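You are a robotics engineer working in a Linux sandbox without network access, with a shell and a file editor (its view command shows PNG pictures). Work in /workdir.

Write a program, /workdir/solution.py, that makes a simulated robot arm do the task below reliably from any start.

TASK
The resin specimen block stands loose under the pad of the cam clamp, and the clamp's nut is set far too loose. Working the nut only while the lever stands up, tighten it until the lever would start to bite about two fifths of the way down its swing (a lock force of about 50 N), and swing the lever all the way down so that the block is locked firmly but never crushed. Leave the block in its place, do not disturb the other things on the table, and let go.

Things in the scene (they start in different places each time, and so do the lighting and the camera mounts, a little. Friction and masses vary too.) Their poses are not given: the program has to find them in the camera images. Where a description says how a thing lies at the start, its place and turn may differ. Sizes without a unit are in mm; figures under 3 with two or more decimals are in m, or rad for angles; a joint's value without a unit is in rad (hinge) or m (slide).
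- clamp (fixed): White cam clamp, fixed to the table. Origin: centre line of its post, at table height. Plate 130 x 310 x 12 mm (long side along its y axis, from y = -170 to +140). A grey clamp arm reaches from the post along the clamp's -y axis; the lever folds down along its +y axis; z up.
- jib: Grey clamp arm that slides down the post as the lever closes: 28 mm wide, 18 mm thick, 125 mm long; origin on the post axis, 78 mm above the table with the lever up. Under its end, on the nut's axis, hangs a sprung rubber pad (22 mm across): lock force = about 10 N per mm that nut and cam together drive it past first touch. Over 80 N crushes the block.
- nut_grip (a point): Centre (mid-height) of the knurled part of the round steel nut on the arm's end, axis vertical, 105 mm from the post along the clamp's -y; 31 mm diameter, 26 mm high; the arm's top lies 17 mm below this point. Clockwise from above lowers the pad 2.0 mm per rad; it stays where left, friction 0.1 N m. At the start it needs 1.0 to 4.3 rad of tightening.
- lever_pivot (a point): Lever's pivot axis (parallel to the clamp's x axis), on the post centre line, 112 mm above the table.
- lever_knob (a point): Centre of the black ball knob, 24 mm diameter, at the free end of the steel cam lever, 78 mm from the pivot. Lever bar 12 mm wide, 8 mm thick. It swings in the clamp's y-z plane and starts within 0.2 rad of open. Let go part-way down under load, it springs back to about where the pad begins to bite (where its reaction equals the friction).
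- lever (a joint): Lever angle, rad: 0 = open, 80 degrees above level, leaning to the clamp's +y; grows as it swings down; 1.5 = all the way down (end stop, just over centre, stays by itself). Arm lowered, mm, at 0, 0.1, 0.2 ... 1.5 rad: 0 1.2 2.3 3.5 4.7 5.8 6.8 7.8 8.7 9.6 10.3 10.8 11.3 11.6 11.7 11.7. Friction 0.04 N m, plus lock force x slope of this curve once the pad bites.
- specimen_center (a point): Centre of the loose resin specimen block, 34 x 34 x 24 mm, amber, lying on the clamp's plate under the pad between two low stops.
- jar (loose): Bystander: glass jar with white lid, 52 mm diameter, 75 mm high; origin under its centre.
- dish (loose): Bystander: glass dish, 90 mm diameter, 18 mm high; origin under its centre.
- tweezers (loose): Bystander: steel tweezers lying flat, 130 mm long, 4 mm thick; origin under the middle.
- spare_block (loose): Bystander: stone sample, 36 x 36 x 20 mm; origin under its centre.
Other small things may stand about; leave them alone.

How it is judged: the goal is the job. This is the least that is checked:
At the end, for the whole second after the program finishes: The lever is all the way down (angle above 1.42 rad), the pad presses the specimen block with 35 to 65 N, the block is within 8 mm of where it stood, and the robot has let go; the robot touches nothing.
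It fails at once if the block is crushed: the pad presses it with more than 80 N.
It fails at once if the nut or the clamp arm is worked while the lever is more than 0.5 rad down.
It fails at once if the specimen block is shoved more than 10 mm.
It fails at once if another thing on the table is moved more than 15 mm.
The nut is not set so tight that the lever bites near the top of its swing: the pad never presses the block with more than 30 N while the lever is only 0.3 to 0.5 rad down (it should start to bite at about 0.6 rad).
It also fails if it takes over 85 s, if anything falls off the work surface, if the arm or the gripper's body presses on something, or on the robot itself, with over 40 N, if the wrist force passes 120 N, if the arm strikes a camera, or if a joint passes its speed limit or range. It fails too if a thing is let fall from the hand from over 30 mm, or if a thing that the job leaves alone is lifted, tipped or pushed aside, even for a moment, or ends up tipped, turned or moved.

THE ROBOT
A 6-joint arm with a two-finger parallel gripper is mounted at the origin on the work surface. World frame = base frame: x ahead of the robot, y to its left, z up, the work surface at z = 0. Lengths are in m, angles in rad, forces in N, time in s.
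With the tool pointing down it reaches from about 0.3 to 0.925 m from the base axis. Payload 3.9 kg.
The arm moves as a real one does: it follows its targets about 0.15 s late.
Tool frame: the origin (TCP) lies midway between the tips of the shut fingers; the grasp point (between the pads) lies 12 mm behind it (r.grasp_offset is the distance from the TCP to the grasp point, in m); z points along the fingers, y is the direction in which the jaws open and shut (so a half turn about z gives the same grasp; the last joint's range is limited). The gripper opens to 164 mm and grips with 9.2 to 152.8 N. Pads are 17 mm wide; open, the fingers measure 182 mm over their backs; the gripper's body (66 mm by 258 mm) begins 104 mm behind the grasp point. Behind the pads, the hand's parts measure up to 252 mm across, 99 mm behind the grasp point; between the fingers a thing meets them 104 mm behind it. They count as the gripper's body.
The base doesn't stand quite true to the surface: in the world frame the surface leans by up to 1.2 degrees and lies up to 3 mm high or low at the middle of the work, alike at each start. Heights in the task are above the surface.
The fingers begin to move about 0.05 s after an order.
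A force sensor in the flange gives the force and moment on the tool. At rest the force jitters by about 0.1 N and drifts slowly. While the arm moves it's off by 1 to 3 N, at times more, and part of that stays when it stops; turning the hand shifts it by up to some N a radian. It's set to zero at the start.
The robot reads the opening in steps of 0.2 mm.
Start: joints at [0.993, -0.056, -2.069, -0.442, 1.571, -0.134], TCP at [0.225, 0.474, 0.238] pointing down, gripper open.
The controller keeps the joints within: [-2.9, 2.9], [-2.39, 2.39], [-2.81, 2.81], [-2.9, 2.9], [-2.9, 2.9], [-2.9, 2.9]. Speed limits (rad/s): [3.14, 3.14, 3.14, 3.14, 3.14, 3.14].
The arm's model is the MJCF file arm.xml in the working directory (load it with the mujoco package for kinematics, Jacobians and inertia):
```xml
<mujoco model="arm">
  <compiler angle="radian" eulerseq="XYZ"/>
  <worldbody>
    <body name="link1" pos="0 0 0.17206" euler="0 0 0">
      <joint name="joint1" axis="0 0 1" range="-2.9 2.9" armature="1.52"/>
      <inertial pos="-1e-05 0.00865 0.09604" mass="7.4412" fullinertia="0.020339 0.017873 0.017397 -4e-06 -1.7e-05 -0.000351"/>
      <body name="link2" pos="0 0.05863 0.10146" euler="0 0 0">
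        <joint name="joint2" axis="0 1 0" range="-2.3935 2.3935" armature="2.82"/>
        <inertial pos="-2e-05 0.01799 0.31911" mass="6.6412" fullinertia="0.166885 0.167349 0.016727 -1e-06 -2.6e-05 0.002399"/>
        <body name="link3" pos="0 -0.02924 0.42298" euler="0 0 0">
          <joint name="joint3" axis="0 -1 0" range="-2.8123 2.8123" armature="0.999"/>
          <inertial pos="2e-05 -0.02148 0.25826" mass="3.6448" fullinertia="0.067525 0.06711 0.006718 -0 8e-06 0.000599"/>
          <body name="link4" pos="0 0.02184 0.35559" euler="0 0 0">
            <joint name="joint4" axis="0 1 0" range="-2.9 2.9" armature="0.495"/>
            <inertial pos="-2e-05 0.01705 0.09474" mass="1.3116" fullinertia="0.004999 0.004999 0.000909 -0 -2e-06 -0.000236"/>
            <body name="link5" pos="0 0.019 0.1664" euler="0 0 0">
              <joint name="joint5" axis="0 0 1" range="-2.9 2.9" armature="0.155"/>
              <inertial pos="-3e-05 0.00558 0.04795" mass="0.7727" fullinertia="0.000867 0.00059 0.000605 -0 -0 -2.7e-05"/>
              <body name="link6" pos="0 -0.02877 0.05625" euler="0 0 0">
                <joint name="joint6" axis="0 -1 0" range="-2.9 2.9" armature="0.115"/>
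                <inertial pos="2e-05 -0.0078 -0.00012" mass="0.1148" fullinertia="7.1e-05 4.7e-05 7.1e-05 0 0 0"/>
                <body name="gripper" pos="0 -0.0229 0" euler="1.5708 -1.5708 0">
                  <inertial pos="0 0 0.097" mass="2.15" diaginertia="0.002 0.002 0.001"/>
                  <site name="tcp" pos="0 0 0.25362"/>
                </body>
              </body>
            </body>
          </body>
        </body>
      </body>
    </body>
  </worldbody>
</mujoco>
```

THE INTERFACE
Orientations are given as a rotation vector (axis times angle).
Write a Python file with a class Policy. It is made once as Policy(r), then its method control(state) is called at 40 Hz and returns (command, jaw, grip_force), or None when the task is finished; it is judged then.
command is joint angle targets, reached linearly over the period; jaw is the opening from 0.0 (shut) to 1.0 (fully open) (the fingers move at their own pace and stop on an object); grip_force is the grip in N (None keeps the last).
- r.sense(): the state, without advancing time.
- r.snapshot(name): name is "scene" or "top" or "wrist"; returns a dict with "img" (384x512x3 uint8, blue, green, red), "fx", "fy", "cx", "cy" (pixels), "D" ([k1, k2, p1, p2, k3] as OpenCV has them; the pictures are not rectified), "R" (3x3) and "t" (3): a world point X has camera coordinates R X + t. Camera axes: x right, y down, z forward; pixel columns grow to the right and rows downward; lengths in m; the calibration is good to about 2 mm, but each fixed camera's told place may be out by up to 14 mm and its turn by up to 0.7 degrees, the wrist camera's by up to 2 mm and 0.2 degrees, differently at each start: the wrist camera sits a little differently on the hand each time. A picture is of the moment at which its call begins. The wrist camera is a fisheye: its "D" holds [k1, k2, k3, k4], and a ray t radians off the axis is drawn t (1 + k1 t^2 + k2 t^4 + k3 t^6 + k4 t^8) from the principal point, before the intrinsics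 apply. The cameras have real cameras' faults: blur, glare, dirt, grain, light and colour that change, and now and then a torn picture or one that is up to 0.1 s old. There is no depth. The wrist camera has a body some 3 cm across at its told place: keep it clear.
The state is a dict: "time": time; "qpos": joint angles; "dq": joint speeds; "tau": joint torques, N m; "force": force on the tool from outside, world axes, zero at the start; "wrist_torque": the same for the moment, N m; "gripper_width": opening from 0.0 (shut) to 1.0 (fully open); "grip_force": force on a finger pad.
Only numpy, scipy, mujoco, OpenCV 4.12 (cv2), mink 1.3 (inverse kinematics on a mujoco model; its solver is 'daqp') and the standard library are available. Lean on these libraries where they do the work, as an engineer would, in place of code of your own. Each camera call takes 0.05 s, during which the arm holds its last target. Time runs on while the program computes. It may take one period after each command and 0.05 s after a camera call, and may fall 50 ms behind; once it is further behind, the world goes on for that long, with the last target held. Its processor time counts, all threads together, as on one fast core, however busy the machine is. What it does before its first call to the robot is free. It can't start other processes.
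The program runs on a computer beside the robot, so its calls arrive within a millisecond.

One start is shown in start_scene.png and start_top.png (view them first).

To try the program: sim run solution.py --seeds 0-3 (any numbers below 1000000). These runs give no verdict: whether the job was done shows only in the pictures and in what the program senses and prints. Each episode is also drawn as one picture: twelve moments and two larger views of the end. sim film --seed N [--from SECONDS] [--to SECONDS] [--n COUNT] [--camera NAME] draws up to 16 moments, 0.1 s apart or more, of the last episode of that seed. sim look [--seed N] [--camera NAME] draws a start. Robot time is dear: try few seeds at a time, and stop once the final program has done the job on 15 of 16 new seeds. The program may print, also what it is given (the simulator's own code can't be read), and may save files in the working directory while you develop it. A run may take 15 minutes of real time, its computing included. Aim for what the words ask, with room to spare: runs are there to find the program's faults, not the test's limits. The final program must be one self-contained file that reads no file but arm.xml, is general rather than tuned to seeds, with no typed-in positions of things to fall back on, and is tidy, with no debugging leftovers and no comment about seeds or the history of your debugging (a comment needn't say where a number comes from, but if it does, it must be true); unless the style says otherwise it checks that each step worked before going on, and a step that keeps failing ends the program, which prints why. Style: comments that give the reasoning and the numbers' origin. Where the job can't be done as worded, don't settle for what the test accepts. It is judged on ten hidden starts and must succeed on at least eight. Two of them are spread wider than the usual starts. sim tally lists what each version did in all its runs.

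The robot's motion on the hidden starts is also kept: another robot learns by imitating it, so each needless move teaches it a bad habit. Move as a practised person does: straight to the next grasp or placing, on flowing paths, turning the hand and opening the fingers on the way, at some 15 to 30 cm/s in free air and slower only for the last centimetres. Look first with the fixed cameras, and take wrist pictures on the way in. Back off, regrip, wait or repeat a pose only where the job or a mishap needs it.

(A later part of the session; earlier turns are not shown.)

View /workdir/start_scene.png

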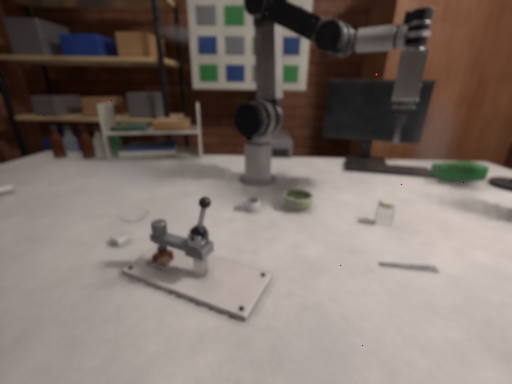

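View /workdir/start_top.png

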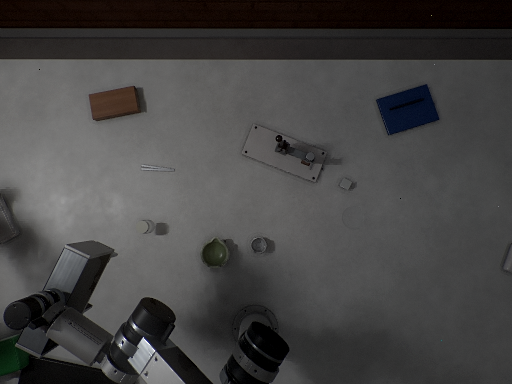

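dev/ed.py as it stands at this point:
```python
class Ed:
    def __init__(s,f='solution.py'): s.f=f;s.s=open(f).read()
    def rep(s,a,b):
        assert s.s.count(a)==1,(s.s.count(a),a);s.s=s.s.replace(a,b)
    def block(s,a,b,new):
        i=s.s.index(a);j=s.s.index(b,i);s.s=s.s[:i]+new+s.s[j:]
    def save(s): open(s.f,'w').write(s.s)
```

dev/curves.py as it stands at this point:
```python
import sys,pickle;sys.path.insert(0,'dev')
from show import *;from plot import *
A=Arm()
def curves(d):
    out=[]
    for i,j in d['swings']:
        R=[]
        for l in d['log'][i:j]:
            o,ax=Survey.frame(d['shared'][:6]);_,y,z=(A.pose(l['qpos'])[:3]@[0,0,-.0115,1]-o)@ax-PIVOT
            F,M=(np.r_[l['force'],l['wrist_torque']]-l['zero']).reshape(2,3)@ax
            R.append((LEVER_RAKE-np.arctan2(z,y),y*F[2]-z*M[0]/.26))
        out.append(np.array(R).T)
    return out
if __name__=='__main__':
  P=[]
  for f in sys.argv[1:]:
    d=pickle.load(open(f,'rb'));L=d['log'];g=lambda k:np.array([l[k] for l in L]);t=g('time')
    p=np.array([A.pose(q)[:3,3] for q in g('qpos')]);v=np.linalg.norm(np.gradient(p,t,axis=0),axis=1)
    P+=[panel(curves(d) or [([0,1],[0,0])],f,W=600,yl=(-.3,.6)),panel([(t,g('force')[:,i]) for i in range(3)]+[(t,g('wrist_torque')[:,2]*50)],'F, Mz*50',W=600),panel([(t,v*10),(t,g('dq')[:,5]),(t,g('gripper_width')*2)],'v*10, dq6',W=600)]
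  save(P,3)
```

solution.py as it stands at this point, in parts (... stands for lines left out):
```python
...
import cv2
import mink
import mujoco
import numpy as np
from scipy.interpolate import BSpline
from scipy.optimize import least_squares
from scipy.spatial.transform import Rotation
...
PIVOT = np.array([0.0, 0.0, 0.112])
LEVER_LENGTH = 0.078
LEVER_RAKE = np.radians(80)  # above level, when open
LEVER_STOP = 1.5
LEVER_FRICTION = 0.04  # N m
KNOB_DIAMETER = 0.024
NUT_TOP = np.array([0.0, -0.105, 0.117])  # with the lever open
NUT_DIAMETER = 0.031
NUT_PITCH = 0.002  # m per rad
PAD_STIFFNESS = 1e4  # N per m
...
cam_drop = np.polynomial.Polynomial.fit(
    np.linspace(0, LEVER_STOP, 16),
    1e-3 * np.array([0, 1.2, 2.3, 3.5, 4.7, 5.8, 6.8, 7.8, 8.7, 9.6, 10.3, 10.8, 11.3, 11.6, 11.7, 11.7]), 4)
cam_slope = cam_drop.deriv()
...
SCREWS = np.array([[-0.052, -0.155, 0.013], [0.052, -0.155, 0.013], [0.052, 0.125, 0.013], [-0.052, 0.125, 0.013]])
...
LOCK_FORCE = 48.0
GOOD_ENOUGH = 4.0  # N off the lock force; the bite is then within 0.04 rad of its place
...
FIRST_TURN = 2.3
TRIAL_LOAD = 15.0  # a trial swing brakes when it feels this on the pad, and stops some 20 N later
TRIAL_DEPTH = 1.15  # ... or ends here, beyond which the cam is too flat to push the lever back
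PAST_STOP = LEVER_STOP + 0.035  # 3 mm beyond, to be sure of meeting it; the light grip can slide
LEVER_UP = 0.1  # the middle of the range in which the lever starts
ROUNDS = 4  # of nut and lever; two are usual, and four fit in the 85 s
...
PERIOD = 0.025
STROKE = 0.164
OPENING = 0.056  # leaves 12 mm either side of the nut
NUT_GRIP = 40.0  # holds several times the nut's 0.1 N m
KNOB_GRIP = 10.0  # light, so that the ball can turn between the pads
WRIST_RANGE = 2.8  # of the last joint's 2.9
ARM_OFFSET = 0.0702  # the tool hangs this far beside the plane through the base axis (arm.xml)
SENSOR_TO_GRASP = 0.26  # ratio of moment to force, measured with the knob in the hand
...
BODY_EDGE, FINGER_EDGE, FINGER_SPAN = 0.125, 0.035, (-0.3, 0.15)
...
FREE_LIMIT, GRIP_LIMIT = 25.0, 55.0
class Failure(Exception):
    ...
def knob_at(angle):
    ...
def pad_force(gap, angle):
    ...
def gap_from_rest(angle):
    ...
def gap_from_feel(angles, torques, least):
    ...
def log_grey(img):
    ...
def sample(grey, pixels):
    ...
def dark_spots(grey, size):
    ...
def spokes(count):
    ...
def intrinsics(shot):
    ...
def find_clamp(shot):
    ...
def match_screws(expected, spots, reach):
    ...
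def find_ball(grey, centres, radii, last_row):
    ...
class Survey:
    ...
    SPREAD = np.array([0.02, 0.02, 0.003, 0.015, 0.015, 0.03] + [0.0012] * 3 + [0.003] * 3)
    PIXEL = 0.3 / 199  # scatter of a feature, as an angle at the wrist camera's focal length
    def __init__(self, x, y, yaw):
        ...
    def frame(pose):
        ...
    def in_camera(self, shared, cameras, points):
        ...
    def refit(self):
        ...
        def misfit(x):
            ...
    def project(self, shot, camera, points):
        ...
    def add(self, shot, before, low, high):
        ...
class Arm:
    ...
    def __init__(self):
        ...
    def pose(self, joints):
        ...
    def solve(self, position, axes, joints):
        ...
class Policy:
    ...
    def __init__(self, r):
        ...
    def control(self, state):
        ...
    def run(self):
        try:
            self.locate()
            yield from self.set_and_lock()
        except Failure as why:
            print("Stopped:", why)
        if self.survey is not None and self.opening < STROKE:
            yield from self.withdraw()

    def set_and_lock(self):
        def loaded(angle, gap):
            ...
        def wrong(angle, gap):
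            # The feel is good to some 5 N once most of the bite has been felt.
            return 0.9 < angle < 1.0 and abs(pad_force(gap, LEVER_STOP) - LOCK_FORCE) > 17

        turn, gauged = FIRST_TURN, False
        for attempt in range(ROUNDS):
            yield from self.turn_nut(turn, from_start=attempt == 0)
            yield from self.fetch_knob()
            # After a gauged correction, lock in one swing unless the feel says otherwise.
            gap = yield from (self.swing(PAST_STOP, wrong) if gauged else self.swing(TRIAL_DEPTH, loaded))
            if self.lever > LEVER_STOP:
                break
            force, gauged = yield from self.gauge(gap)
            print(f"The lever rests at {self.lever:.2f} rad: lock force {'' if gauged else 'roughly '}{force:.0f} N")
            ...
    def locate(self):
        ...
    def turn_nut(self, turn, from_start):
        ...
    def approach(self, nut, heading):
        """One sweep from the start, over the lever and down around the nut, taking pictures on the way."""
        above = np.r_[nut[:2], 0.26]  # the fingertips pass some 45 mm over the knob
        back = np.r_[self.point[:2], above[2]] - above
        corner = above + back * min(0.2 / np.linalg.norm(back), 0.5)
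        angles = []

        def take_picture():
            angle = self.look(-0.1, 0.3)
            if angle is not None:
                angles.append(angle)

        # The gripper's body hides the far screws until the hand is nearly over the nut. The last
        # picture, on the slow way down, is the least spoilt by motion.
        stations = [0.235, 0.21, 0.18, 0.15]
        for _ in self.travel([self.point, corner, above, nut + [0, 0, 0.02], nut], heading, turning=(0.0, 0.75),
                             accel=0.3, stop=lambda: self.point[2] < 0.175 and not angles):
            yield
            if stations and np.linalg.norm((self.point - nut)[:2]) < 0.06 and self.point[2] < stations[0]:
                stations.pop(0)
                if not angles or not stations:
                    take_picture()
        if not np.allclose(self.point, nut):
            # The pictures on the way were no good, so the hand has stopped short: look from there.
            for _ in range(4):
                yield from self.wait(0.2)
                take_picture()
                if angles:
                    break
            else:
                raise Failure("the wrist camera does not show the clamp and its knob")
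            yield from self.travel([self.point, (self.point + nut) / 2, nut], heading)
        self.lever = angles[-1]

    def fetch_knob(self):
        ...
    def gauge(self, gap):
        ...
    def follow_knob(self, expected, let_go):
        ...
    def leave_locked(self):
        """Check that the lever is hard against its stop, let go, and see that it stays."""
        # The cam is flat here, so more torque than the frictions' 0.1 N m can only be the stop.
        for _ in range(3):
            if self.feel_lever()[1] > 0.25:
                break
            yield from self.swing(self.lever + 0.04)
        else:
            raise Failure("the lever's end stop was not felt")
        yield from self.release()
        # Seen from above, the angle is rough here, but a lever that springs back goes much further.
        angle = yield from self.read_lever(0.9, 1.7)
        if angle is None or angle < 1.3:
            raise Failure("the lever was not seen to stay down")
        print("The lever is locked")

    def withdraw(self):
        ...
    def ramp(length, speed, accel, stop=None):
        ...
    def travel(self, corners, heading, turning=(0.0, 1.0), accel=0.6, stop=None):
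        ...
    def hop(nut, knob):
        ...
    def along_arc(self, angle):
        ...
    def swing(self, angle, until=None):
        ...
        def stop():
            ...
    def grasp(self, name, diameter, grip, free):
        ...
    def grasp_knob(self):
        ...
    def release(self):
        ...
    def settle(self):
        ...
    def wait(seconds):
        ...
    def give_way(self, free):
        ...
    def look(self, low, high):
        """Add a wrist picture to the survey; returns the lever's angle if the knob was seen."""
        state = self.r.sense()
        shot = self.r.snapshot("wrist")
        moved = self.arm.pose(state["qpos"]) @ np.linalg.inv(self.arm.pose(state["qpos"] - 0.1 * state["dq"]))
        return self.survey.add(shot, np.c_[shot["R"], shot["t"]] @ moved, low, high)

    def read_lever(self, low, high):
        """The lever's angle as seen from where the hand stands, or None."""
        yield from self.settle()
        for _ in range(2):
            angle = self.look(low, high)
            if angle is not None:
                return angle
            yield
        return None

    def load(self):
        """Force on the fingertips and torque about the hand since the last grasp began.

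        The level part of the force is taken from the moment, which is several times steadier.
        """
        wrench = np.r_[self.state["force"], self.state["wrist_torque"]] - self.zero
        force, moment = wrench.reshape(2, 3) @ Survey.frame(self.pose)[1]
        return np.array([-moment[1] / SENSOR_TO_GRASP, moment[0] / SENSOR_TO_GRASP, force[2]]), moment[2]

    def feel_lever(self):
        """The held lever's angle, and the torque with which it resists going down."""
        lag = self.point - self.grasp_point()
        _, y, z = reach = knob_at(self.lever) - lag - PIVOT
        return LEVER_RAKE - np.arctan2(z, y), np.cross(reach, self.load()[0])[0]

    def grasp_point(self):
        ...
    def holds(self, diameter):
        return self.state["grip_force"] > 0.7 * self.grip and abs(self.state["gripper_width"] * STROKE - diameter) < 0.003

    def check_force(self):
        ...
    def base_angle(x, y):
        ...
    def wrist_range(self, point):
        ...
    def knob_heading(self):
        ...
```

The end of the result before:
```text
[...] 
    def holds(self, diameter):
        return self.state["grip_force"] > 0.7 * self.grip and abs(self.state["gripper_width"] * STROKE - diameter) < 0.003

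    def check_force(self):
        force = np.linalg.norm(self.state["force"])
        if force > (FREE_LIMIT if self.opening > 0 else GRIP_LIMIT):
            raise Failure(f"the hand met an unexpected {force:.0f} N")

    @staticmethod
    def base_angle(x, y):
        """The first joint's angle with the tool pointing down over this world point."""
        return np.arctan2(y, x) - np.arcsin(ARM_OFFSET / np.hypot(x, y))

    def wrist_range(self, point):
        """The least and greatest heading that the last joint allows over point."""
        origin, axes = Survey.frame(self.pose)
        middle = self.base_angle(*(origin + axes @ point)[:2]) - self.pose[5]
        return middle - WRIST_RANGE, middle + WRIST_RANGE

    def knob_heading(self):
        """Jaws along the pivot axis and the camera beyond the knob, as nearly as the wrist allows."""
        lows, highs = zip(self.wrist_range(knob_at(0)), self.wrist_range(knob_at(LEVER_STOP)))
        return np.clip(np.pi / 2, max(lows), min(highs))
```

```bash
cd /workdir; python - <<'E'
import sys;sys.path.insert(0,'dev')
from ed import Ed
e=Ed();rep,block=e.rep,e.block
block("    def read_lever","    def load(",'''    def read_lever(self, low, high):
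        """The lever's angle as seen from where the hand stands, or None.

        A picture may be old or torn, so look until two agree, or twice in vain.
        """
        yield from self.settle()
        angles = []
        for count in range(1, 5):
            angle = self.look(low, high)
            if angle is not None:
                if any(abs(angle - other) < 0.02 for other in angles):
                    return angle
                angles.append(angle)
            if count - len(angles) == 2:
                break
            yield
        return np.median(angles) if angles else None

''')
rep('''            if self.lever > LEVER_STOP:
                break
''','''            if self.lever > LEVER_STOP:
                print(f"On the way down the lock force felt like {pad_force(gap, LEVER_STOP):.0f} N")
                break
''')
rep('''        angle = yield from self.read_lever(0.9, 1.7)
        if angle is None or angle < 1.3:
            raise Failure("the lever was not seen to stay down")
        print("The lever is locked")
''','''        for _ in range(3):
            yield from self.wait(0.1)
            angle = self.look(0.9, 1.7)
            if angle is not None and angle > 1.3:
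                print(f"Locked: the lever met its stop and is seen at {angle:.2f} rad")
                return
        raise Failure("the lever was not seen to stay down")
''')
rep("        if self.survey is not None and self.opening < STROKE:\n","        if self.survey is not None:\n")
rep('''        # The gripper's body hides the far screws until the hand is nearly over the nut. The last
        # picture, on the slow way down, is the least spoilt by motion.
''','''        # The gripper's body hides much of the clamp until the hand is nearly over the nut. Try at
        # these heights until a picture is good, and always at the last, where the hand is slow.
''')
rep('''        lag = self.point - self.grasp_point()
        _, y, z = reach = knob_at(self.lever) - lag - PIVOT
        return LEVER_RAKE - np.arctan2(z, y), np.cross(reach, self.load()[0])[0]
''','''        lag = self.point - self.grasp_point()
        reach = knob_at(self.lever) - lag - PIVOT
        return LEVER_RAKE - np.arctan2(reach[2], reach[1]), np.cross(reach, self.load()[0])[0]
''')
rep('''        return self.state["grip_force"] > 0.7 * self.grip and abs(self.state["gripper_width"] * STROKE - diameter) < 0.003
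''','''        width = self.state["gripper_width"] * STROKE
        return self.state["grip_force"] > 0.7 * self.grip and abs(width - diameter) < 0.003
''')
e.save()
E
cat > dev/v_.py <<'E'
_Q=Policy
class Policy(_Q):
    def leave_locked(s):
        yield from super().leave_locked()
        yield from s.wait(1.5);yield from s.along_arc(1.5);yield from s.grasp_knob();yield from s.swing(.95)
        f,g=yield from s.gauge(.0068);print('VERIFY rest %.3f force %.1f'%(s.lever,f));yield from s.release()
E
cat solution.py dev/wrap.py dev/v_.py > dev/v.py; sim run dev/v.py --seeds 53,132,205,60 | tee /tmp/o; python dev/curves.py $(grep -o 'data/r_.*pkl' /tmp/o)
```

View /tmp/a.png

```text
seed 53: ran (26.05 s)
  peaks (forces smoothed over 0.04 s; joint_speed as a share of its limit): {'wrist_N': 23.03, 'joint_speed': 0.68}
  printed:
      look t=2.98 0.174 marks 3 age [-0.] [443.1, -51.8, -0.3, 3.2, -8.4, 468.0] 49ms
      look t=3.45 0.163 marks 3 age [0.] [443.8, -50.1, -0.4, 2.0, -10.0, 468.5] 33ms
      look t=6.67 None marks 0 age [0.] [443.8, -50.1, -0.4, 2.0, -10.0, 468.5] 10ms
      nut 2.30 t=6.7 [-0.  0. -4.]
      swing 0.18 -> 0.73 felt lock 70 offset [-0.1  0.   0. ] [-0.7  0.1  0.3] end 0.71 0.35
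      look t=10.82 0.424 marks 3 age [-0.] [442.8, -48.7, -0.1, -1.7, -11.4, 470.0] 41ms
      look t=10.90 0.419 marks 3 age [-0.] [442.7, -48.6, -0.1, -2.7, -12.1, 470.0] 36ms
    The lever rests at 0.42 rad: lock force 72 N
      swing 0.42 -> 0.06 felt lock 0 offset [-0.1 -0.2  0.1] [-0.6 -0.   0.2] end 0.08 -0.10
      look t=15.38 0.068 marks 3 age [-0.] [443.2, -48.2, 0.1, -3.8, -13.6, 469.6] 55ms
      nut -1.18 t=15.4 [ 0.4 -1.2 -3.3]
      swing 0.07 -> 1.53 felt lock 49 offset [-0.1  0.   0. ] [-1.7 -0.4 -0. ] end 1.52 1.60
    On the way down the lock force felt like 49 N
      look t=19.38 1.518 marks 3 age [0.] [443.3, -48.6, 0.1, -2.5, -13.1, 470.3] 27ms
    Locked: the lever met its stop and is seen at 1.52 rad
      swing 1.50 -> 0.95 felt lock 0 offset [-0.1  0.   0. ] [-0.8 -0.  -0. ] end 0.96 0.06
      look t=23.25 0.659 marks 3 age [-0.] [443.3, -48.6, 0.1, -2.4, -13.0, 470.1] 20ms
      look t=23.32 0.661 marks 3 age [0.] [443.3, -48.6, 0.1, -2.2, -12.8, 469.9] 40ms
    VERIFY rest 0.661 force 46.4
    data/r_665527071363.pkl pose [443.3, -48.6, 0.1, -2.2, -12.8, 469.9, -0.3, 1.1, 0.2, 0.0, -4.5, 4.0]
seed 132: ran (25.2 s)
  peaks (forces smoothed over 0.04 s; joint_speed as a share of its limit): {'wrist_N': 20.91, 'joint_speed': 0.69}
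  printed:
      look t=2.25 0.096 marks 3 age [-0.] [412.0, 159.1, -0.5, 2.8, -4.7, 810.3] 35ms
      look t=2.70 0.088 marks 4 age [0.] [411.7, 160.8, -0.6, 1.8, -5.8, 806.8] 88ms
      look t=5.92 None marks 2 age [0.] [411.5, 160.0, -0.5, 2.4, -4.1, 806.0] 38ms
      nut 2.30 t=5.9 [-0.8 -0.2 -3. ]
      swing 0.08 -> 0.75 felt lock 69 offset [-0.2  0.   0. ] [-1.3  0.2  0.5] end 0.73 0.30
      look t=10.12 0.462 marks 3 age [0.] [411.1, 159.6, -0.2, 0.6, -5.2, 811.7] 37ms
      look t=10.20 0.456 marks 3 age [0.] [411.0, 159.6, -0.2, -0.2, -6.0, 812.3] 27ms
    The lever rests at 0.46 rad: lock force 68 N
      swing 0.46 -> 0.06 felt lock 0 offset [-0.2 -2.   1.4] [-0.9 -1.8  1.4] end 0.07 -0.09
      look t=14.57 0.107 marks 3 age [0.] [411.0, 159.6, -0.1, -1.0, -8.1, 812.9] 43ms
      nut -0.98 t=14.6 [ 0.5 -0.5 -4.6]
      swing 0.11 -> 1.53 felt lock 48 offset [-0.1  0.   0. ] [-0.7  0.3  0.4] end 1.53 0.46
    On the way down the lock force felt like 48 N
      look t=18.55 1.554 marks 3 age [-0.] [411.0, 159.7, -0.1, -1.4, -9.4, 812.6] 27ms
    Locked: the lever met its stop and is seen at 1.55 rad
      swing 1.50 -> 0.95 felt lock 0 offset [0. 0. 0.] [-0.1  0.   0. ] end 0.96 0.06
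      look t=22.40 0.651 marks 3 age [0.] [411.0, 159.7, -0.1, -1.0, -8.7, 812.7] 36ms
      look t=22.48 0.651 marks 3 age [0.] [411.0, 159.7, -0.2, -0.9, -8.5, 812.9] 26ms
    VERIFY rest 0.651 force 47.4
    data/r_664108410348.pkl pose [411.0, 159.7, -0.2, -0.9, -8.5, 812.9, 1.1, 0.3, 0.1, 1.1, -3.1, 7.5]
seed 205: ran (26.45 s)
  peaks (forces smoothed over 0.04 s; joint_speed as a share of its limit): {'wrist_N': 21.85, 'joint_speed': 0.62}
  printed:
      look t=2.95 0.179 marks 4 age [-0.] [478.0, -98.1, 1.0, -6.7, -11.3, -744.8] 47ms
      look t=3.40 0.18 marks 4 age [-0.02] [478.8, -98.1, 1.0, -5.4, -13.6, -742.3] 48ms
      look t=6.65 0.198 marks 3 age [0.] [480.1, -99.6, 0.6, -2.1, -16.3, -741.9] 50ms
      nut 2.30 t=6.7 [ 3.4  1.5 -4.5]
      swing 0.20 -> 1.15 felt lock 24 offset [-0.1  0.   0. ] [-1.9  0.2  0.2] end 1.14 0.16
      look t=10.70 0.903 marks 3 age [0.] [479.3, -99.1, 0.8, 1.0, -16.8, -733.9] 39ms
      look t=10.78 0.904 marks 3 age [-0.] [479.3, -99.0, 0.8, 0.7, -16.5, -733.4] 26ms
    The lever rests at 0.90 rad: lock force 26 N
      swing 0.90 -> 0.06 felt lock 0 offset [-0.1  0.7 -1.3] [-1.1  0.5 -1.7] end 0.07 -0.10
      look t=15.55 0.108 marks 3 age [0.] [479.3, -99.0, 0.8, 0.1, -16.3, -732.3] 40ms
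      nut 1.08 t=15.6 [ 0.3 -0.  -3.6]
      swing 0.11 -> 1.53 felt lock 48 offset [-0.  0.  0.] [-0.7  0.6  0.2] end 1.52 0.23
    On the way down the lock force felt like 48 N
      swing 1.53 -> 1.57 felt lock 0 offset [-0.7  0.6  0.2] [-0.7  0.6  0.2] end 1.55 1.52
      look t=19.75 1.531 marks 3 age [-0.] [479.3, -99.0, 0.8, -1.1, -15.6, -732.4] 20ms
    Locked: the lever met its stop and is seen at 1.53 rad
      swing 1.50 -> 0.95 felt lock 0 offset [0. 0. 0.] [0.  0.1 0. ] end 0.96 0.07
      look t=23.65 0.642 marks 3 age [0.] [479.3, -99.0, 0.8, -0.8, -15.8, -732.3] 27ms
      look t=23.73 0.644 marks 3 age [0.] [479.3, -99.0, 0.8, -0.6, -15.9, -732.2] 37ms
    VERIFY rest 0.644 force 48.1
    data/r_664988186755.pkl pose [479.3, -99.0, 0.8, -0.6, -15.9, -732.2, -0.5, -1.4, -0.4, 0.1, -1.6, 9.8]
seed 60: ran (27.15 s)
  peaks (forces smoothed over 0.04 s; joint_speed as a share of its limit): {'wrist_N': 18.27, 'joint_speed': 0.67}
  printed:
      look t=3.55 0.073 marks 3 age [-0.] [545.3, -193.2, -0.2, -1.1, -14.7, -124.8] 46ms
      look t=4.00 0.072 marks 4 age [-0.02] [545.0, -192.9, 0.6, 0.5, -13.9, -127.6] 38ms
      look t=7.20 None marks 2 age [0.] [544.9, -195.4, 0.6, 0.5, -14.1, -128.3] 30ms
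      nut 2.30 t=7.2 [ 1.8 -1.8 -4.7]
      swing 0.08 -> 1.10 felt lock 35 offset [-0.2  0.   0. ] [-1.6 -0.3 -0. ] end 1.09 0.14
      look t=11.57 0.882 marks 3 age [0.] [544.2, -195.3, 1.0, -1.9, -12.8, -121.4] 46ms
      look t=11.65 0.881 marks 3 age [0.] [544.1, -195.3, 0.9, -0.8, -12.4, -120.8] 23ms
    The lever rests at 0.88 rad: lock force 28 N
      swing 0.88 -> 0.06 felt lock 0 offset [-0.1  0.   0. ] [-0.3  0.1  0.2] end 0.08 -0.08
      look t=16.68 0.126 marks 3 age [0.] [544.0, -195.3, 0.8, -0.7, -12.0, -119.3] 39ms
      nut 1.00 t=16.7 [-0.1 -0.2 -4.1]
      swing 0.13 -> 1.53 felt lock 50 offset [-0.  0.  0.] [-0.4  0.2  0.1] end 1.52 1.26
    On the way down the lock force felt like 50 N
      look t=20.57 1.517 marks 3 age [-0.] [544.0, -195.4, 0.8, 0.3, -12.6, -119.6] 43ms
    Locked: the lever met its stop and is seen at 1.52 rad
      swing 1.50 -> 0.95 felt lock 0 offset [0. 0. 0.] [-0.1 -0.  -0. ] end 0.96 0.06
      look t=24.35 0.637 marks 3 age [0.] [544.0, -195.4, 0.8, 0.4, -12.7, -119.3] 32ms
      look t=24.43 0.638 marks 3 age [0.] [544.0, -195.4, 0.8, 0.4, -12.7, -119.3] 29ms
    VERIFY rest 0.638 force 48.7
    data/r_667337024710.pkl pose [544.0, -195.4, 0.8, 0.4, -12.7, -119.3, 1.1, -1.4, -0.4, 1.1, 0.3, 9.1]
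seed 53 drawn, picture: /workdir/pics/film_20_53.png
seed 60 drawn, picture: /workdir/pics/film_20_60.png
seed 132 drawn, picture: /workdir/pics/film_20_132.png
seed 205 drawn, picture: /workdir/pics/film_20_205.png
4 run
```

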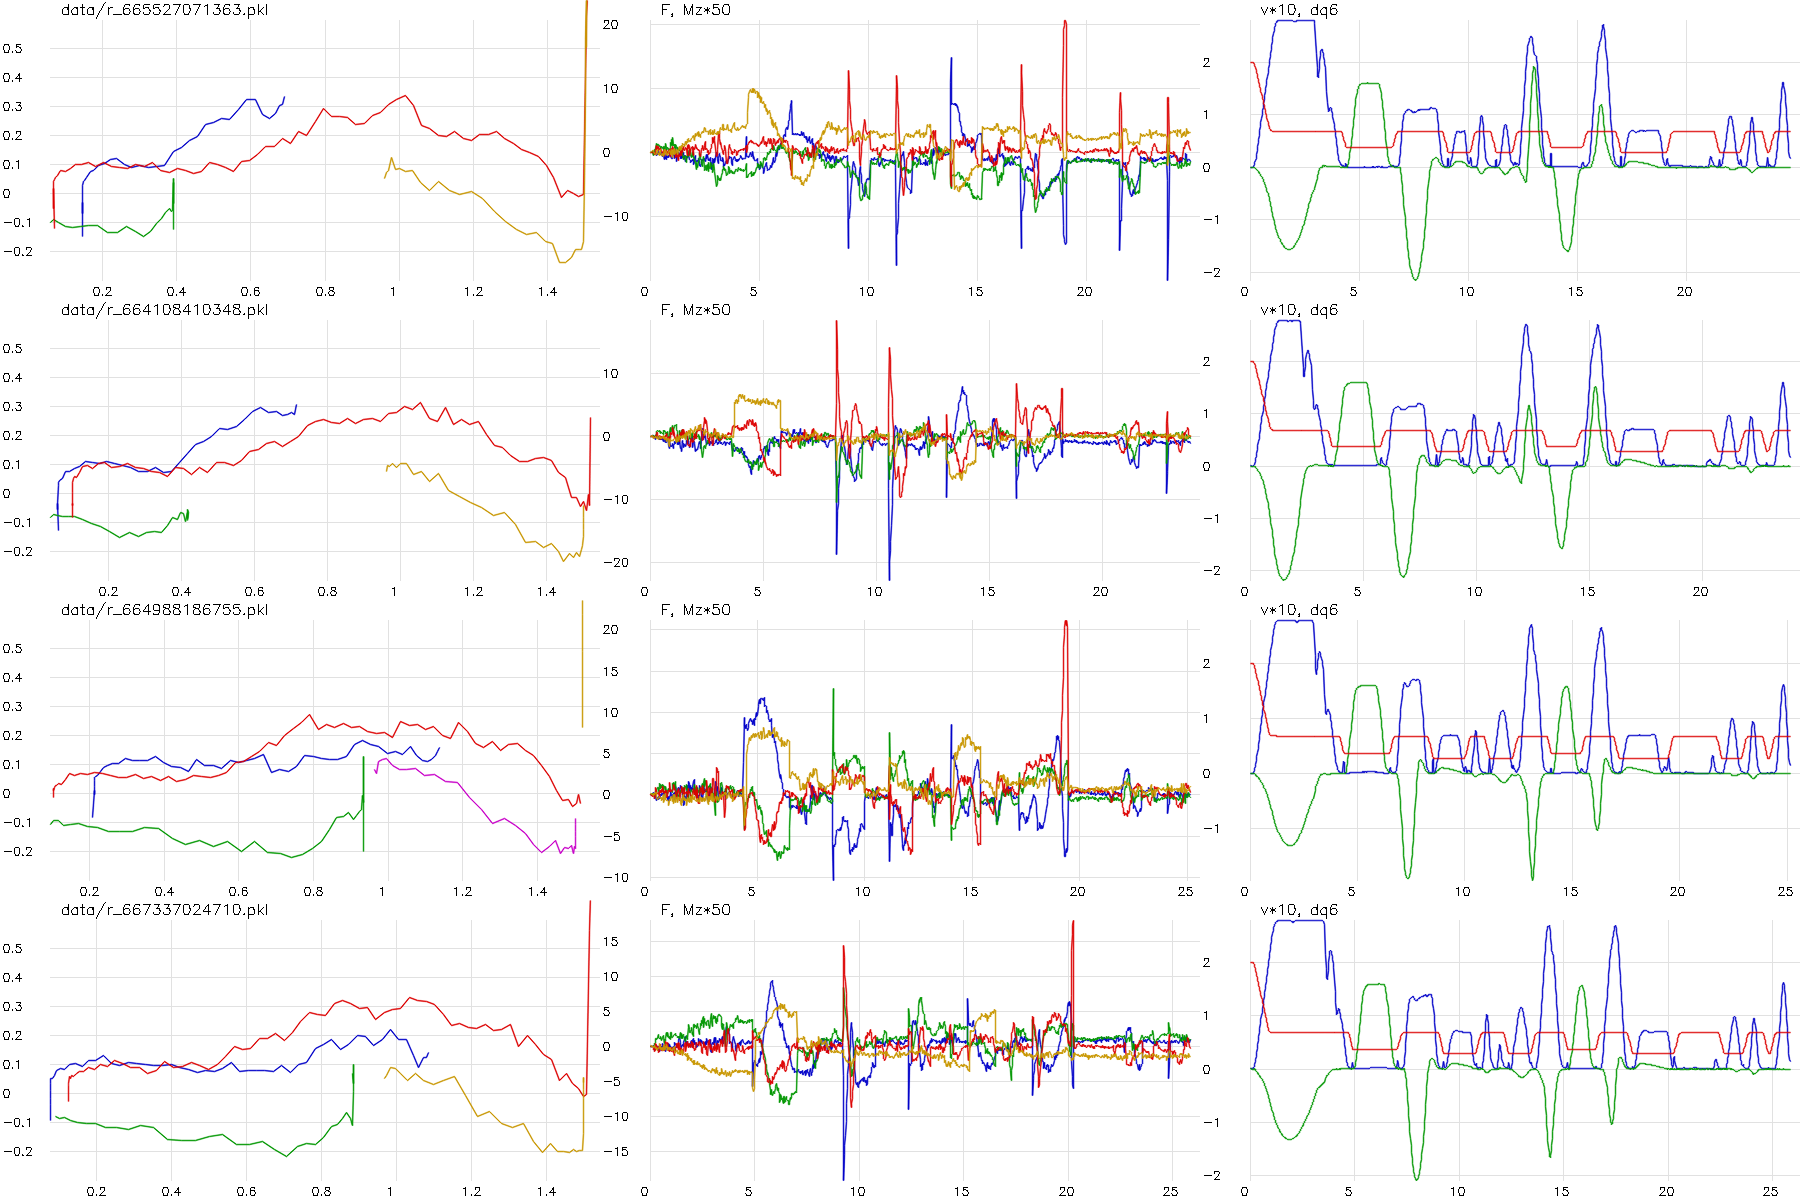

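```bash
cd /workdir; sed -i 's/self.feel_lever()\[1\] > 0.25/self.feel_lever()[1] > 0.2/; s/so more torque than the frictions. 0.1 N m can only be the stop/so twice the 0.1 N m that the frictions take can only be the stop/' solution.py; sed -n '1,/^class Policy/p' solution.py; awk 'length>120{print FILENAME": "FNR}' solution.py; sim run solution.py --seeds 1000-1003
```

```text
"""Set the nut of a cam clamp and lock its lever on the specimen block with about 50 N.

The gap under the pad is too small for the cameras to measure, and the bite is only some 3 N at
the knob, which the force sensor gives roughly at best while the arm moves. The sharp gauge is the
lever itself: let go under load, it springs back to just past the bite, and the wrist camera reads
that angle well. So the job goes as a person would do it:

    tighten the nut by a safe first amount, try the lever, let it spring back,
    stand it up and correct the nut (unless it is right already), lock the lever, let go.

Lengths are in m, angles in rad, forces in N. Positions are in the clamp's frame unless said
otherwise, so every path follows the clamp as the pictures refine its pose.
"""
import cv2
import mink
import mujoco
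import numpy as np
from scipy.interpolate import BSpline
from scipy.optimize import least_squares
from scipy.spatial.transform import Rotation

cv2.setNumThreads(1)  # the processor time of all threads counts

# ---- The clamp, from the task's description ----
PIVOT = np.array([0.0, 0.0, 0.112])
LEVER_LENGTH = 0.078
LEVER_RAKE = np.radians(80)  # above level, when open
LEVER_STOP = 1.5
LEVER_FRICTION = 0.04  # N m
KNOB_DIAMETER = 0.024
NUT_TOP = np.array([0.0, -0.105, 0.117])  # with the lever open
NUT_DIAMETER = 0.031
NUT_PITCH = 0.002  # m per rad
PAD_STIFFNESS = 1e4  # N per m
# How far the cam lowers the arm. The table is rounded to 0.1 mm; a quartic follows it within that
# rounding and has a smooth slope.
cam_drop = np.polynomial.Polynomial.fit(
    np.linspace(0, LEVER_STOP, 16),
    1e-3 * np.array([0, 1.2, 2.3, 3.5, 4.7, 5.8, 6.8, 7.8, 8.7, 9.6, 10.3, 10.8, 11.3, 11.6, 11.7, 11.7]), 4)
cam_slope = cam_drop.deriv()
# The dark screw heads in the plate's corners, 104 by 280 mm apart as triangulated in wrist pictures.
SCREWS = np.array([[-0.052, -0.155, 0.013], [0.052, -0.155, 0.013], [0.052, 0.125, 0.013], [-0.052, 0.125, 0.013]])

# ---- The plan ----
# The pad's force works back on the nut through its pitch and unscrews it above 0.1 N m / 2 mm = 50 N.
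# So aim just under that, which puts the bite at 0.61 rad, and keep the trial swings lighter still.
LOCK_FORCE = 48.0
GOOD_ENOUGH = 4.0  # N off the lock force; the bite is then within 0.04 rad of its place
# The nut needs 1.0 to 4.3 rad, at 20 N per rad. After 2.3 rad the lock force would be 10 to 76 N:
# enough for the lever to bite at every start, and at most 17 N with the lever 0.5 rad down.
FIRST_TURN = 2.3
TRIAL_LOAD = 15.0  # a trial swing brakes when it feels this on the pad, and stops some 20 N later
TRIAL_DEPTH = 1.15  # ... or ends here, beyond which the cam is too flat to push the lever back
PAST_STOP = LEVER_STOP + 0.035  # 3 mm beyond, to be sure of meeting it; the light grip can slide
LEVER_UP = 0.1  # the middle of the range in which the lever starts
ROUNDS = 4  # of nut and lever; two are usual, and four fit in the 85 s

# ---- The robot ----
PERIOD = 0.025
STROKE = 0.164
OPENING = 0.056  # leaves 12 mm either side of the nut
NUT_GRIP = 40.0  # holds several times the nut's 0.1 N m
KNOB_GRIP = 10.0  # light, so that the ball can turn between the pads
WRIST_RANGE = 2.8  # of the last joint's 2.9
ARM_OFFSET = 0.0702  # the tool hangs this far beside the plane through the base axis (arm.xml)
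SENSOR_TO_GRASP = 0.26  # ratio of moment to force, measured with the knob in the hand
# What the hand hides from its camera, as slopes of rays read off pictures: the body all beyond a
# y/z of BODY_EDGE, the fingers all beyond FINGER_EDGE over a span of x/z.
BODY_EDGE, FINGER_EDGE, FINGER_SPAN = 0.125, 0.035, (-0.3, 0.15)
# Force readings that end the job. In free air it is well over the sensor's drift; with the fingers
# shut it is twice the brief jolt that they give as they centre on a fixed part.
FREE_LIMIT, GRIP_LIMIT = 25.0, 55.0


class Failure(Exception):
    """A step did not work and cannot be put right."""


# ---------------------------------------------------------------- the mechanism

def knob_at(angle):
    """The knob's centre for a lever angle, or for an array of them."""
    rise = LEVER_RAKE - np.asarray(angle)
    return PIVOT + LEVER_LENGTH * np.stack([0 * rise, np.cos(rise), np.sin(rise)], axis=-1)


def pad_force(gap, angle):
    """Force on the block, where gap is the pad's clearance with the lever open."""
    return PAD_STIFFNESS * np.maximum(cam_drop(angle) - gap, 0)


def gap_from_rest(angle):
    """The gap for which the pad's reaction just equals the lever's friction at this angle."""
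    return cam_drop(angle) - LEVER_FRICTION / (PAD_STIFFNESS * cam_slope(angle))


def gap_from_feel(angles, torques, least):
    """Rough gap from a downward swing: the best fit of a constant drag plus the pad's reaction."""
    gaps = np.arange(min(least, cam_drop(LEVER_STOP)), 0.012, 0.0001)
    drag = torques - pad_force(gaps[:, None], angles) * cam_slope(angles)
    return gaps[::-1][np.argmin(drag.var(axis=1)[::-1])]  # of equal fits, the loosest


# ---------------------------------------------------------------- pictures

def log_grey(img):
    """Log brightness, in which contrast does not depend on the lighting."""
    return np.log(cv2.GaussianBlur(img.mean(axis=2, dtype=np.float32), (0, 0), 0.7) + 5)


def sample(grey, pixels):
    """Interpolated values at an array of (u, v) pixels."""
    flat = pixels.reshape(-1, pixels.shape[-2], 2).astype(np.float32)
    return cv2.remap(grey, flat, None, cv2.INTER_LINEAR, borderMode=cv2.BORDER_REPLICATE).reshape(pixels.shape[:-1])


def dark_spots(grey, size):
    """Centres of the clearest dark spots under size pixels across.

    A spot is darker than its surroundings along every direction, which lines and edges are not.
    Spots are ranked against the unevenness around them, since glare may leave them faint.
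    """
    diagonal = np.eye(size, dtype=np.uint8)
    strokes = np.ones((1, size), np.uint8), np.ones((size, 1), np.uint8), diagonal, diagonal[::-1].copy()
    depth = np.min([cv2.morphologyEx(grey, cv2.MORPH_BLACKHAT, s) for s in strokes], axis=0)
    half = size // 2 - 1
    peaks = (depth == cv2.dilate(depth, np.ones((5, 5)))) & (depth > 0.03)
    v, u = np.add(np.nonzero(peaks[half:-half, half:-half]), half)
    if len(u) == 0:
        return np.empty((0, 2))
    ring = sample(grey, np.c_[u, v][:, None] + (half + 0.5) * spokes(12))
    best = np.argsort(-depth[v, u] / (ring.std(axis=1) + 0.03))[:60]
    v, u = v[best], u[best]
    dv, du = np.mgrid[-half:half + 1, -half:half + 1].reshape(2, -1)
    weight = np.maximum(depth[v[:, None] + dv, u[:, None] + du] - 0.3 * depth[v, u][:, None], 0)
    return np.c_[u, v] + weight @ np.c_[du, dv] / weight.sum(axis=1, keepdims=True)


def spokes(count):
    around = np.linspace(0, 2 * np.pi, count, endpoint=False)
    return np.c_[np.cos(around), np.sin(around)]


def intrinsics(shot):
    matrix = np.array([[shot["fx"], 0, shot["cx"]], [0, shot["fy"], shot["cy"]], [0, 0, 1]])
    return matrix, np.asarray(shot["D"], float)


def find_clamp(shot):
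    """The clamp's (x, y, yaw) in the top picture, or None.

    The screws make a rectangle of known size; likeness to a sketch of the clamp picks the true
    one and tells its two ends apart.
    """
    grey = log_grey(shot["img"])
    pixels = dark_spots(grey, 7)
    if len(pixels) < 3:
        return None
    eye = -shot["R"].T @ shot["t"]
    rays = np.c_[cv2.undistortPoints(pixels[None], *intrinsics(shot))[:, 0], np.ones(len(pixels))] @ shot["R"]
    spots = (eye + rays * (SCREWS[0, 2] - eye[2]) / rays[:, 2:]) @ [1, 1j, 0]  # as x + iy

    # Each pair of spots a plate's length apart may be either long side of the rectangle.
    screws = SCREWS @ [1, 1j, 0]
    side = screws[2] - screws[1]
    i, j = np.nonzero(abs(abs(spots - spots[:, None]) - abs(side)) < 0.014)
    turns = np.tile(np.exp(1j * np.angle((spots[j] - spots[i]) / side)), 2)
    middles = np.repeat([screws[0] + side / 2, screws[1] + side / 2], len(i))
    origins = np.tile((spots[i] + spots[j]) / 2, 2) - turns * middles
    misses = abs((origins[:, None] + turns[:, None] * screws)[..., None] - spots)

    # A sketch of the clamp, as points with their darkness: cam, knob, screws, arm, bare plate.
    sketch = np.array(
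        [[0, y, 0.122, 1.0] for y in (-0.006, 0, 0.006)] + [[*knob_at(a), 1.0] for a in (0.05, 0.1, 0.15)]
        + [[*screw, 0.6] for screw in SCREWS] + [[0, y, 0.087, 0.4] for y in (-0.04, -0.055, -0.07)]
        + [[x, y, 0.012, 0] for x in (-0.035, 0, 0.035) for y in (-0.158, 0.09, 0.11, 0.13)]
        + [[x, y, 0.012, 0] for x in (-0.053, 0.053) for y in (-0.135, 0.06, 0.085, 0.11)])
    # The patch around the nut is full of edges, while its twin at the plate's other end is bare.
    patches = [[x, y + end, 0.09] for end in (-0.11, 0.085) for x in (-0.015, 0, 0.015) for y in (-0.015, 0, 0.015)]
    edges = cv2.morphologyEx(grey, cv2.MORPH_GRADIENT, np.ones((3, 3)))
    best_score, best = 0.6, None
    for miss in misses[(misses < 0.011).any(axis=2).sum(axis=1) >= 3]:
        seen, nearest = miss.min(axis=1) < 0.011, miss.argmin(axis=1)
        found, model = spots[nearest[seen]], screws[seen]
        yaw = np.angle(np.vdot(model - model.mean(), found - found.mean()))
        origin = found.mean() - np.exp(1j * yaw) * model.mean()
        world = Rotation.from_euler("z", yaw).apply(np.r_[patches, sketch[:, :3]]) + [origin.real, origin.imag, 0]
        uv = cv2.projectPoints(world, shot["R"], shot["t"], *intrinsics(shot))[0][:, 0]
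        nut_end, bare_end = sample(edges, uv[:len(patches)]).reshape(2, -1).mean(axis=1) + 0.01
        likeness = np.corrcoef(sketch[:, 3], -sample(grey, uv[len(patches):]))[0, 1]
        score = likeness + 0.3 * (nut_end - bare_end) / (nut_end + bare_end) - 0.1 * (~seen).sum()
        if score > best_score:
            best_score, best = score, np.array([origin.real, origin.imag, yaw])
    return best


def match_screws(expected, spots, reach):
    """Pair expected pixels with spots (clearest first) that share one shift of under reach pixels.

    Returns the indices into expected and their spots; none unless at least two agree.
    """
    offsets = spots[None] - expected[:, None]
    best_score, best = 0.0, (np.empty(0, int), np.empty((0, 2)))
    for shift in offsets[np.linalg.norm(offsets, axis=2) < reach]:
        miss = np.linalg.norm(offsets - shift, axis=2)
        hit = np.flatnonzero(miss.min(axis=1) < 3.0)
        nearest = miss.argmin(axis=1)[hit]
        score = (1 - 0.1 * miss[hit, nearest] - 0.01 * nearest).sum()
        if len(hit) >= 2 and score > best_score:
            best_score, best = score, (hit, spots[nearest])
    return best


def find_ball(grey, centres, radii, last_row):
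    """Centre pixel of a black ball near one of the candidate circles, or None.

    Only the rim above last_row is used, since the gripper's body may hide the rest.
    """
    outward = spokes(40)
    rims = centres[:, None] + radii[:, None, None] * outward
    clear = rims[..., 1] < last_row
    step = np.clip(sample(grey, rims + 2 * outward) - sample(grey, rims - 2 * outward), -0.5, 1.0)
    score = (step * clear).sum(axis=1) / np.maximum(clear.sum(axis=1), 24)
    best = score.argmax()
    if score[best] < 0.25:
        return None

    # The rim is where the brightness climbs fastest along each spoke.
    along = radii[best] + np.arange(-4, 4.01, 0.25)
    outward = outward[clear[best]]
    profile = np.exp(sample(grey, centres[best] + along[:, None] * outward[:, None]))
    climb = profile[:, 4:] - profile[:, :-4]
    sharp = profile[:, -1] > 1.3 * profile.min(axis=1)
    edge = (centres[best] + along[2:-2][climb.argmax(axis=1), None] * outward)[sharp]
    if len(edge) < 15:
        return None
    fit = least_squares(lambda c: np.r_[np.linalg.norm(edge - c[:2], axis=1) - c[2], c[2] - radii[best]],
                        np.r_[centres[best], radii[best]], loss="cauchy", f_scale=0.4)
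    return fit.x[:2] if (abs(fit.fun[:-1]) < 0.6).sum() >= 15 else None


class Survey:
    """The clamp's pose and the lever's angle, fitted to all wrist pictures so far.

    The unknowns are the clamp's place (3), lean (2) and yaw, the wrist camera's mounting error
    (3 + 3), and for each picture its age and the lever's angle in it.
    """

    # How far the shared unknowns may be from their first guess, after the task's tolerances.
    SPREAD = np.array([0.02, 0.02, 0.003, 0.015, 0.015, 0.03] + [0.0012] * 3 + [0.003] * 3)
    PIXEL = 0.3 / 199  # scatter of a feature, as an angle at the wrist camera's focal length

    def __init__(self, x, y, yaw):
        self.guess = np.r_[x, y, 0, 0, 0, yaw, np.zeros(6)]
        self.shared = self.guess.copy()
        self.own = np.empty((0, 2))  # per picture: age (as a share of 0.1 s) and lever angle
        self.cameras = np.empty((0, 2, 3, 4))  # per picture: world to camera, now and 0.1 s before
        self.marks = np.empty((0, 5))  # per feature: picture, screw number or -1 for the knob, ray

    @staticmethod
    def frame(pose):
        """Origin and axes of the clamp in the world."""
        return pose[:3], Rotation.from_euler("zxy", pose[[5, 3, 4]]).as_matrix()

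    def in_camera(self, shared, cameras, points):
        origin, axes = self.frame(shared)
        told = (cameras[..., :3] @ (origin + points @ axes.T)[..., None])[..., 0] + cameras[..., 3]
        return told @ cv2.Rodrigues(shared[9:])[0].T + shared[6:9]

    def refit(self):
        picture, which = self.marks[:, :2].T.astype(int)
        now, before = self.cameras[picture, 0], self.cameras[picture, 1]
        angles = self.own[:, 1].copy()

        def misfit(x):
            own = x[12:].reshape(-1, 2)
            points = np.where(which[:, None] < 0, knob_at(own[picture, 1]), SCREWS[which])
            seen = self.in_camera(x[:12], now + own[picture, 0, None, None] * (before - now), points)
            off = seen / np.linalg.norm(seen, axis=1, keepdims=True) - self.marks[:, 2:]
            # Most pictures are fresh; the angle's term only pins it where the knob was not seen.
            return np.r_[off.ravel() / self.PIXEL, (x[:12] - self.guess) / self.SPREAD,
                         own[:, 0] / 0.05, own[:, 1] - angles]

        scale = np.r_[self.SPREAD, np.tile([0.05, 0.1], len(self.own))]
        x = least_squares(misfit, np.r_[self.shared, self.own.ravel()], x_scale=scale,
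                          loss="soft_l1", f_scale=2.0, ftol=1e-3, max_nfev=12).x
        self.shared, self.own = x[:12], x[12:].reshape(-1, 2)

    def project(self, shot, camera, points):
        """Pixels and distances of points, and whether the gripper leaves them in sight."""
        seen = self.in_camera(self.shared, camera, points)
        pixels = cv2.fisheye.projectPoints(seen[None], np.zeros(3), np.zeros(3), *intrinsics(shot))[0][0]
        x, y = (seen[:, :2] / seen[:, 2:]).T
        edge = np.where((FINGER_SPAN[0] < x) & (x < FINGER_SPAN[1]), FINGER_EDGE, BODY_EDGE)
        return pixels, np.linalg.norm(seen, axis=1), y < edge

    def add(self, shot, before, low, high):
        """Take in a wrist picture in which the lever is between the angles low and high.

        before is the camera's pose 0.1 s earlier. Returns the lever's angle, or None if not seen.
        """
        camera = np.c_[shot["R"], shot["t"]]
        last_row = shot["cy"] + shot["fy"] * np.arctan(BODY_EDGE)
        grey = log_grey(shot["img"][:int(last_row) + 8])
        expected, depth, in_sight = self.project(shot, camera, SCREWS)
        visible = np.flatnonzero(in_sight)
        # The top camera may be 30 mm out, which is some 15 pixels here; later pictures are close.
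        hit, pixels = match_screws(expected[visible], dark_spots(grey, 11), 8 if len(self.own) else 22)
        hit = visible[hit]

        # Look for the knob along its arc and a little to either side, shifted as the screws are.
        angles = np.repeat(np.arange(low, high, 0.015), 9)
        points = knob_at(angles) + np.outer(np.resize(np.linspace(-0.006, 0.006, 9), len(angles)), [1, 0, 0])
        centres, distance, _ = self.project(shot, camera, points)
        if len(hit) > 0:
            centres += (pixels - expected[hit]).mean(axis=0) * depth[hit].mean() / distance[:, None]
        ball = find_ball(grey, centres, shot["fx"] * KNOB_DIAMETER / 2 / distance, last_row)

        # Two spots can agree by chance, so the first picture must show three things.
        if len(hit) + (ball is not None) < (1 if len(self.own) else 3):
            return None
        angle = (low + high) / 2 if ball is None else angles[np.linalg.norm(centres - ball, axis=1).argmin()]
        self.own = np.r_[self.own, [[0, angle]]]
        self.cameras = np.r_[self.cameras, [[camera, before]]]
        if ball is not None:
            hit, pixels = np.r_[hit, -1], np.r_[pixels, [ball]]
        rays = np.c_[cv2.fisheye.undistortPoints(pixels[None], *intrinsics(shot))[0], np.ones(len(hit))]
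        rays /= np.linalg.norm(rays, axis=1, keepdims=True)
        self.marks = np.r_[self.marks, np.c_[np.full(len(hit), len(self.own) - 1), hit, rays]]
        self.refit()
        return None if ball is None else self.own[-1, 1]


# ---------------------------------------------------------------- the arm

class Arm:
    """Kinematics of the tool centre point."""

    def __init__(self):
        model = mujoco.MjModel.from_xml_path("arm.xml")
        self.config = mink.Configuration(model)
        self.task = mink.FrameTask("tcp", "site", position_cost=1.0, orientation_cost=0.3, lm_damping=1e-3)
        self.limits = [mink.ConfigurationLimit(model)]

    def pose(self, joints):
        self.config.update(joints)
        return self.config.get_transform_frame_to_world("tcp", "site").as_matrix()

    def solve(self, position, axes, joints):
        """Joint angles for a pose close to that of the given joints."""
        self.config.update(joints)
        self.task.set_target(mink.SE3.from_rotation_and_translation(mink.SO3.from_matrix(axes), position))
        for _ in range(2):
            step = mink.solve_ik(self.config, [self.task], 1.0, "daqp", 1e-8, limits=self.limits)
            self.config.integrate_inplace(step, 1.0)
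        return self.config.q


class Policy:
seed 1000: ran (21.05 s)
  peaks (forces smoothed over 0.04 s; joint_speed as a share of its limit): {'wrist_N': 21.61, 'joint_speed': 0.63}
  printed:
    The lever rests at 0.74 rad: lock force 39 N
    On the way down the lock force felt like 51 N
    Locked: the lever met its stop and is seen at 1.54 rad
seed 1001: ran (24.95 s)
  peaks (forces smoothed over 0.04 s; joint_speed as a share of its limit): {'wrist_N': 16.12, 'joint_speed': 0.68}
  printed:
    The lever rests at 1.16 rad: lock force roughly 15 N
    The lever rests at 0.66 rad: lock force 46 N
    Locked: the lever met its stop and is seen at 1.54 rad
seed 1002: ran (20.97 s)
  peaks (forces smoothed over 0.04 s; joint_speed as a share of its limit): {'wrist_N': 19.0, 'joint_speed': 0.67}
  printed:
    The lever rests at 0.53 rad: lock force 59 N
    On the way down the lock force felt like 48 N
    Locked: the lever met its stop and is seen at 1.52 rad
seed 1003: ran (21.22 s)
  peaks (forces smoothed over 0.04 s; joint_speed as a share of its limit): {'wrist_N': 19.73, 'joint_speed': 0.65}
  printed:
    The lever rests at 0.43 rad: lock force 70 N
    On the way down the lock force felt like 50 N
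    Locked: the lever met its stop and is seen at 1.52 rad
seed 1000 drawn, picture: /workdir/pics/film_24_1000.png
seed 1001 drawn, picture: /workdir/pics/film_24_1001.png
seed 1002 drawn, picture: /workdir/pics/film_24_1002.png
seed 1003 drawn, picture: /workdir/pics/film_24_1003.png
4 run
```

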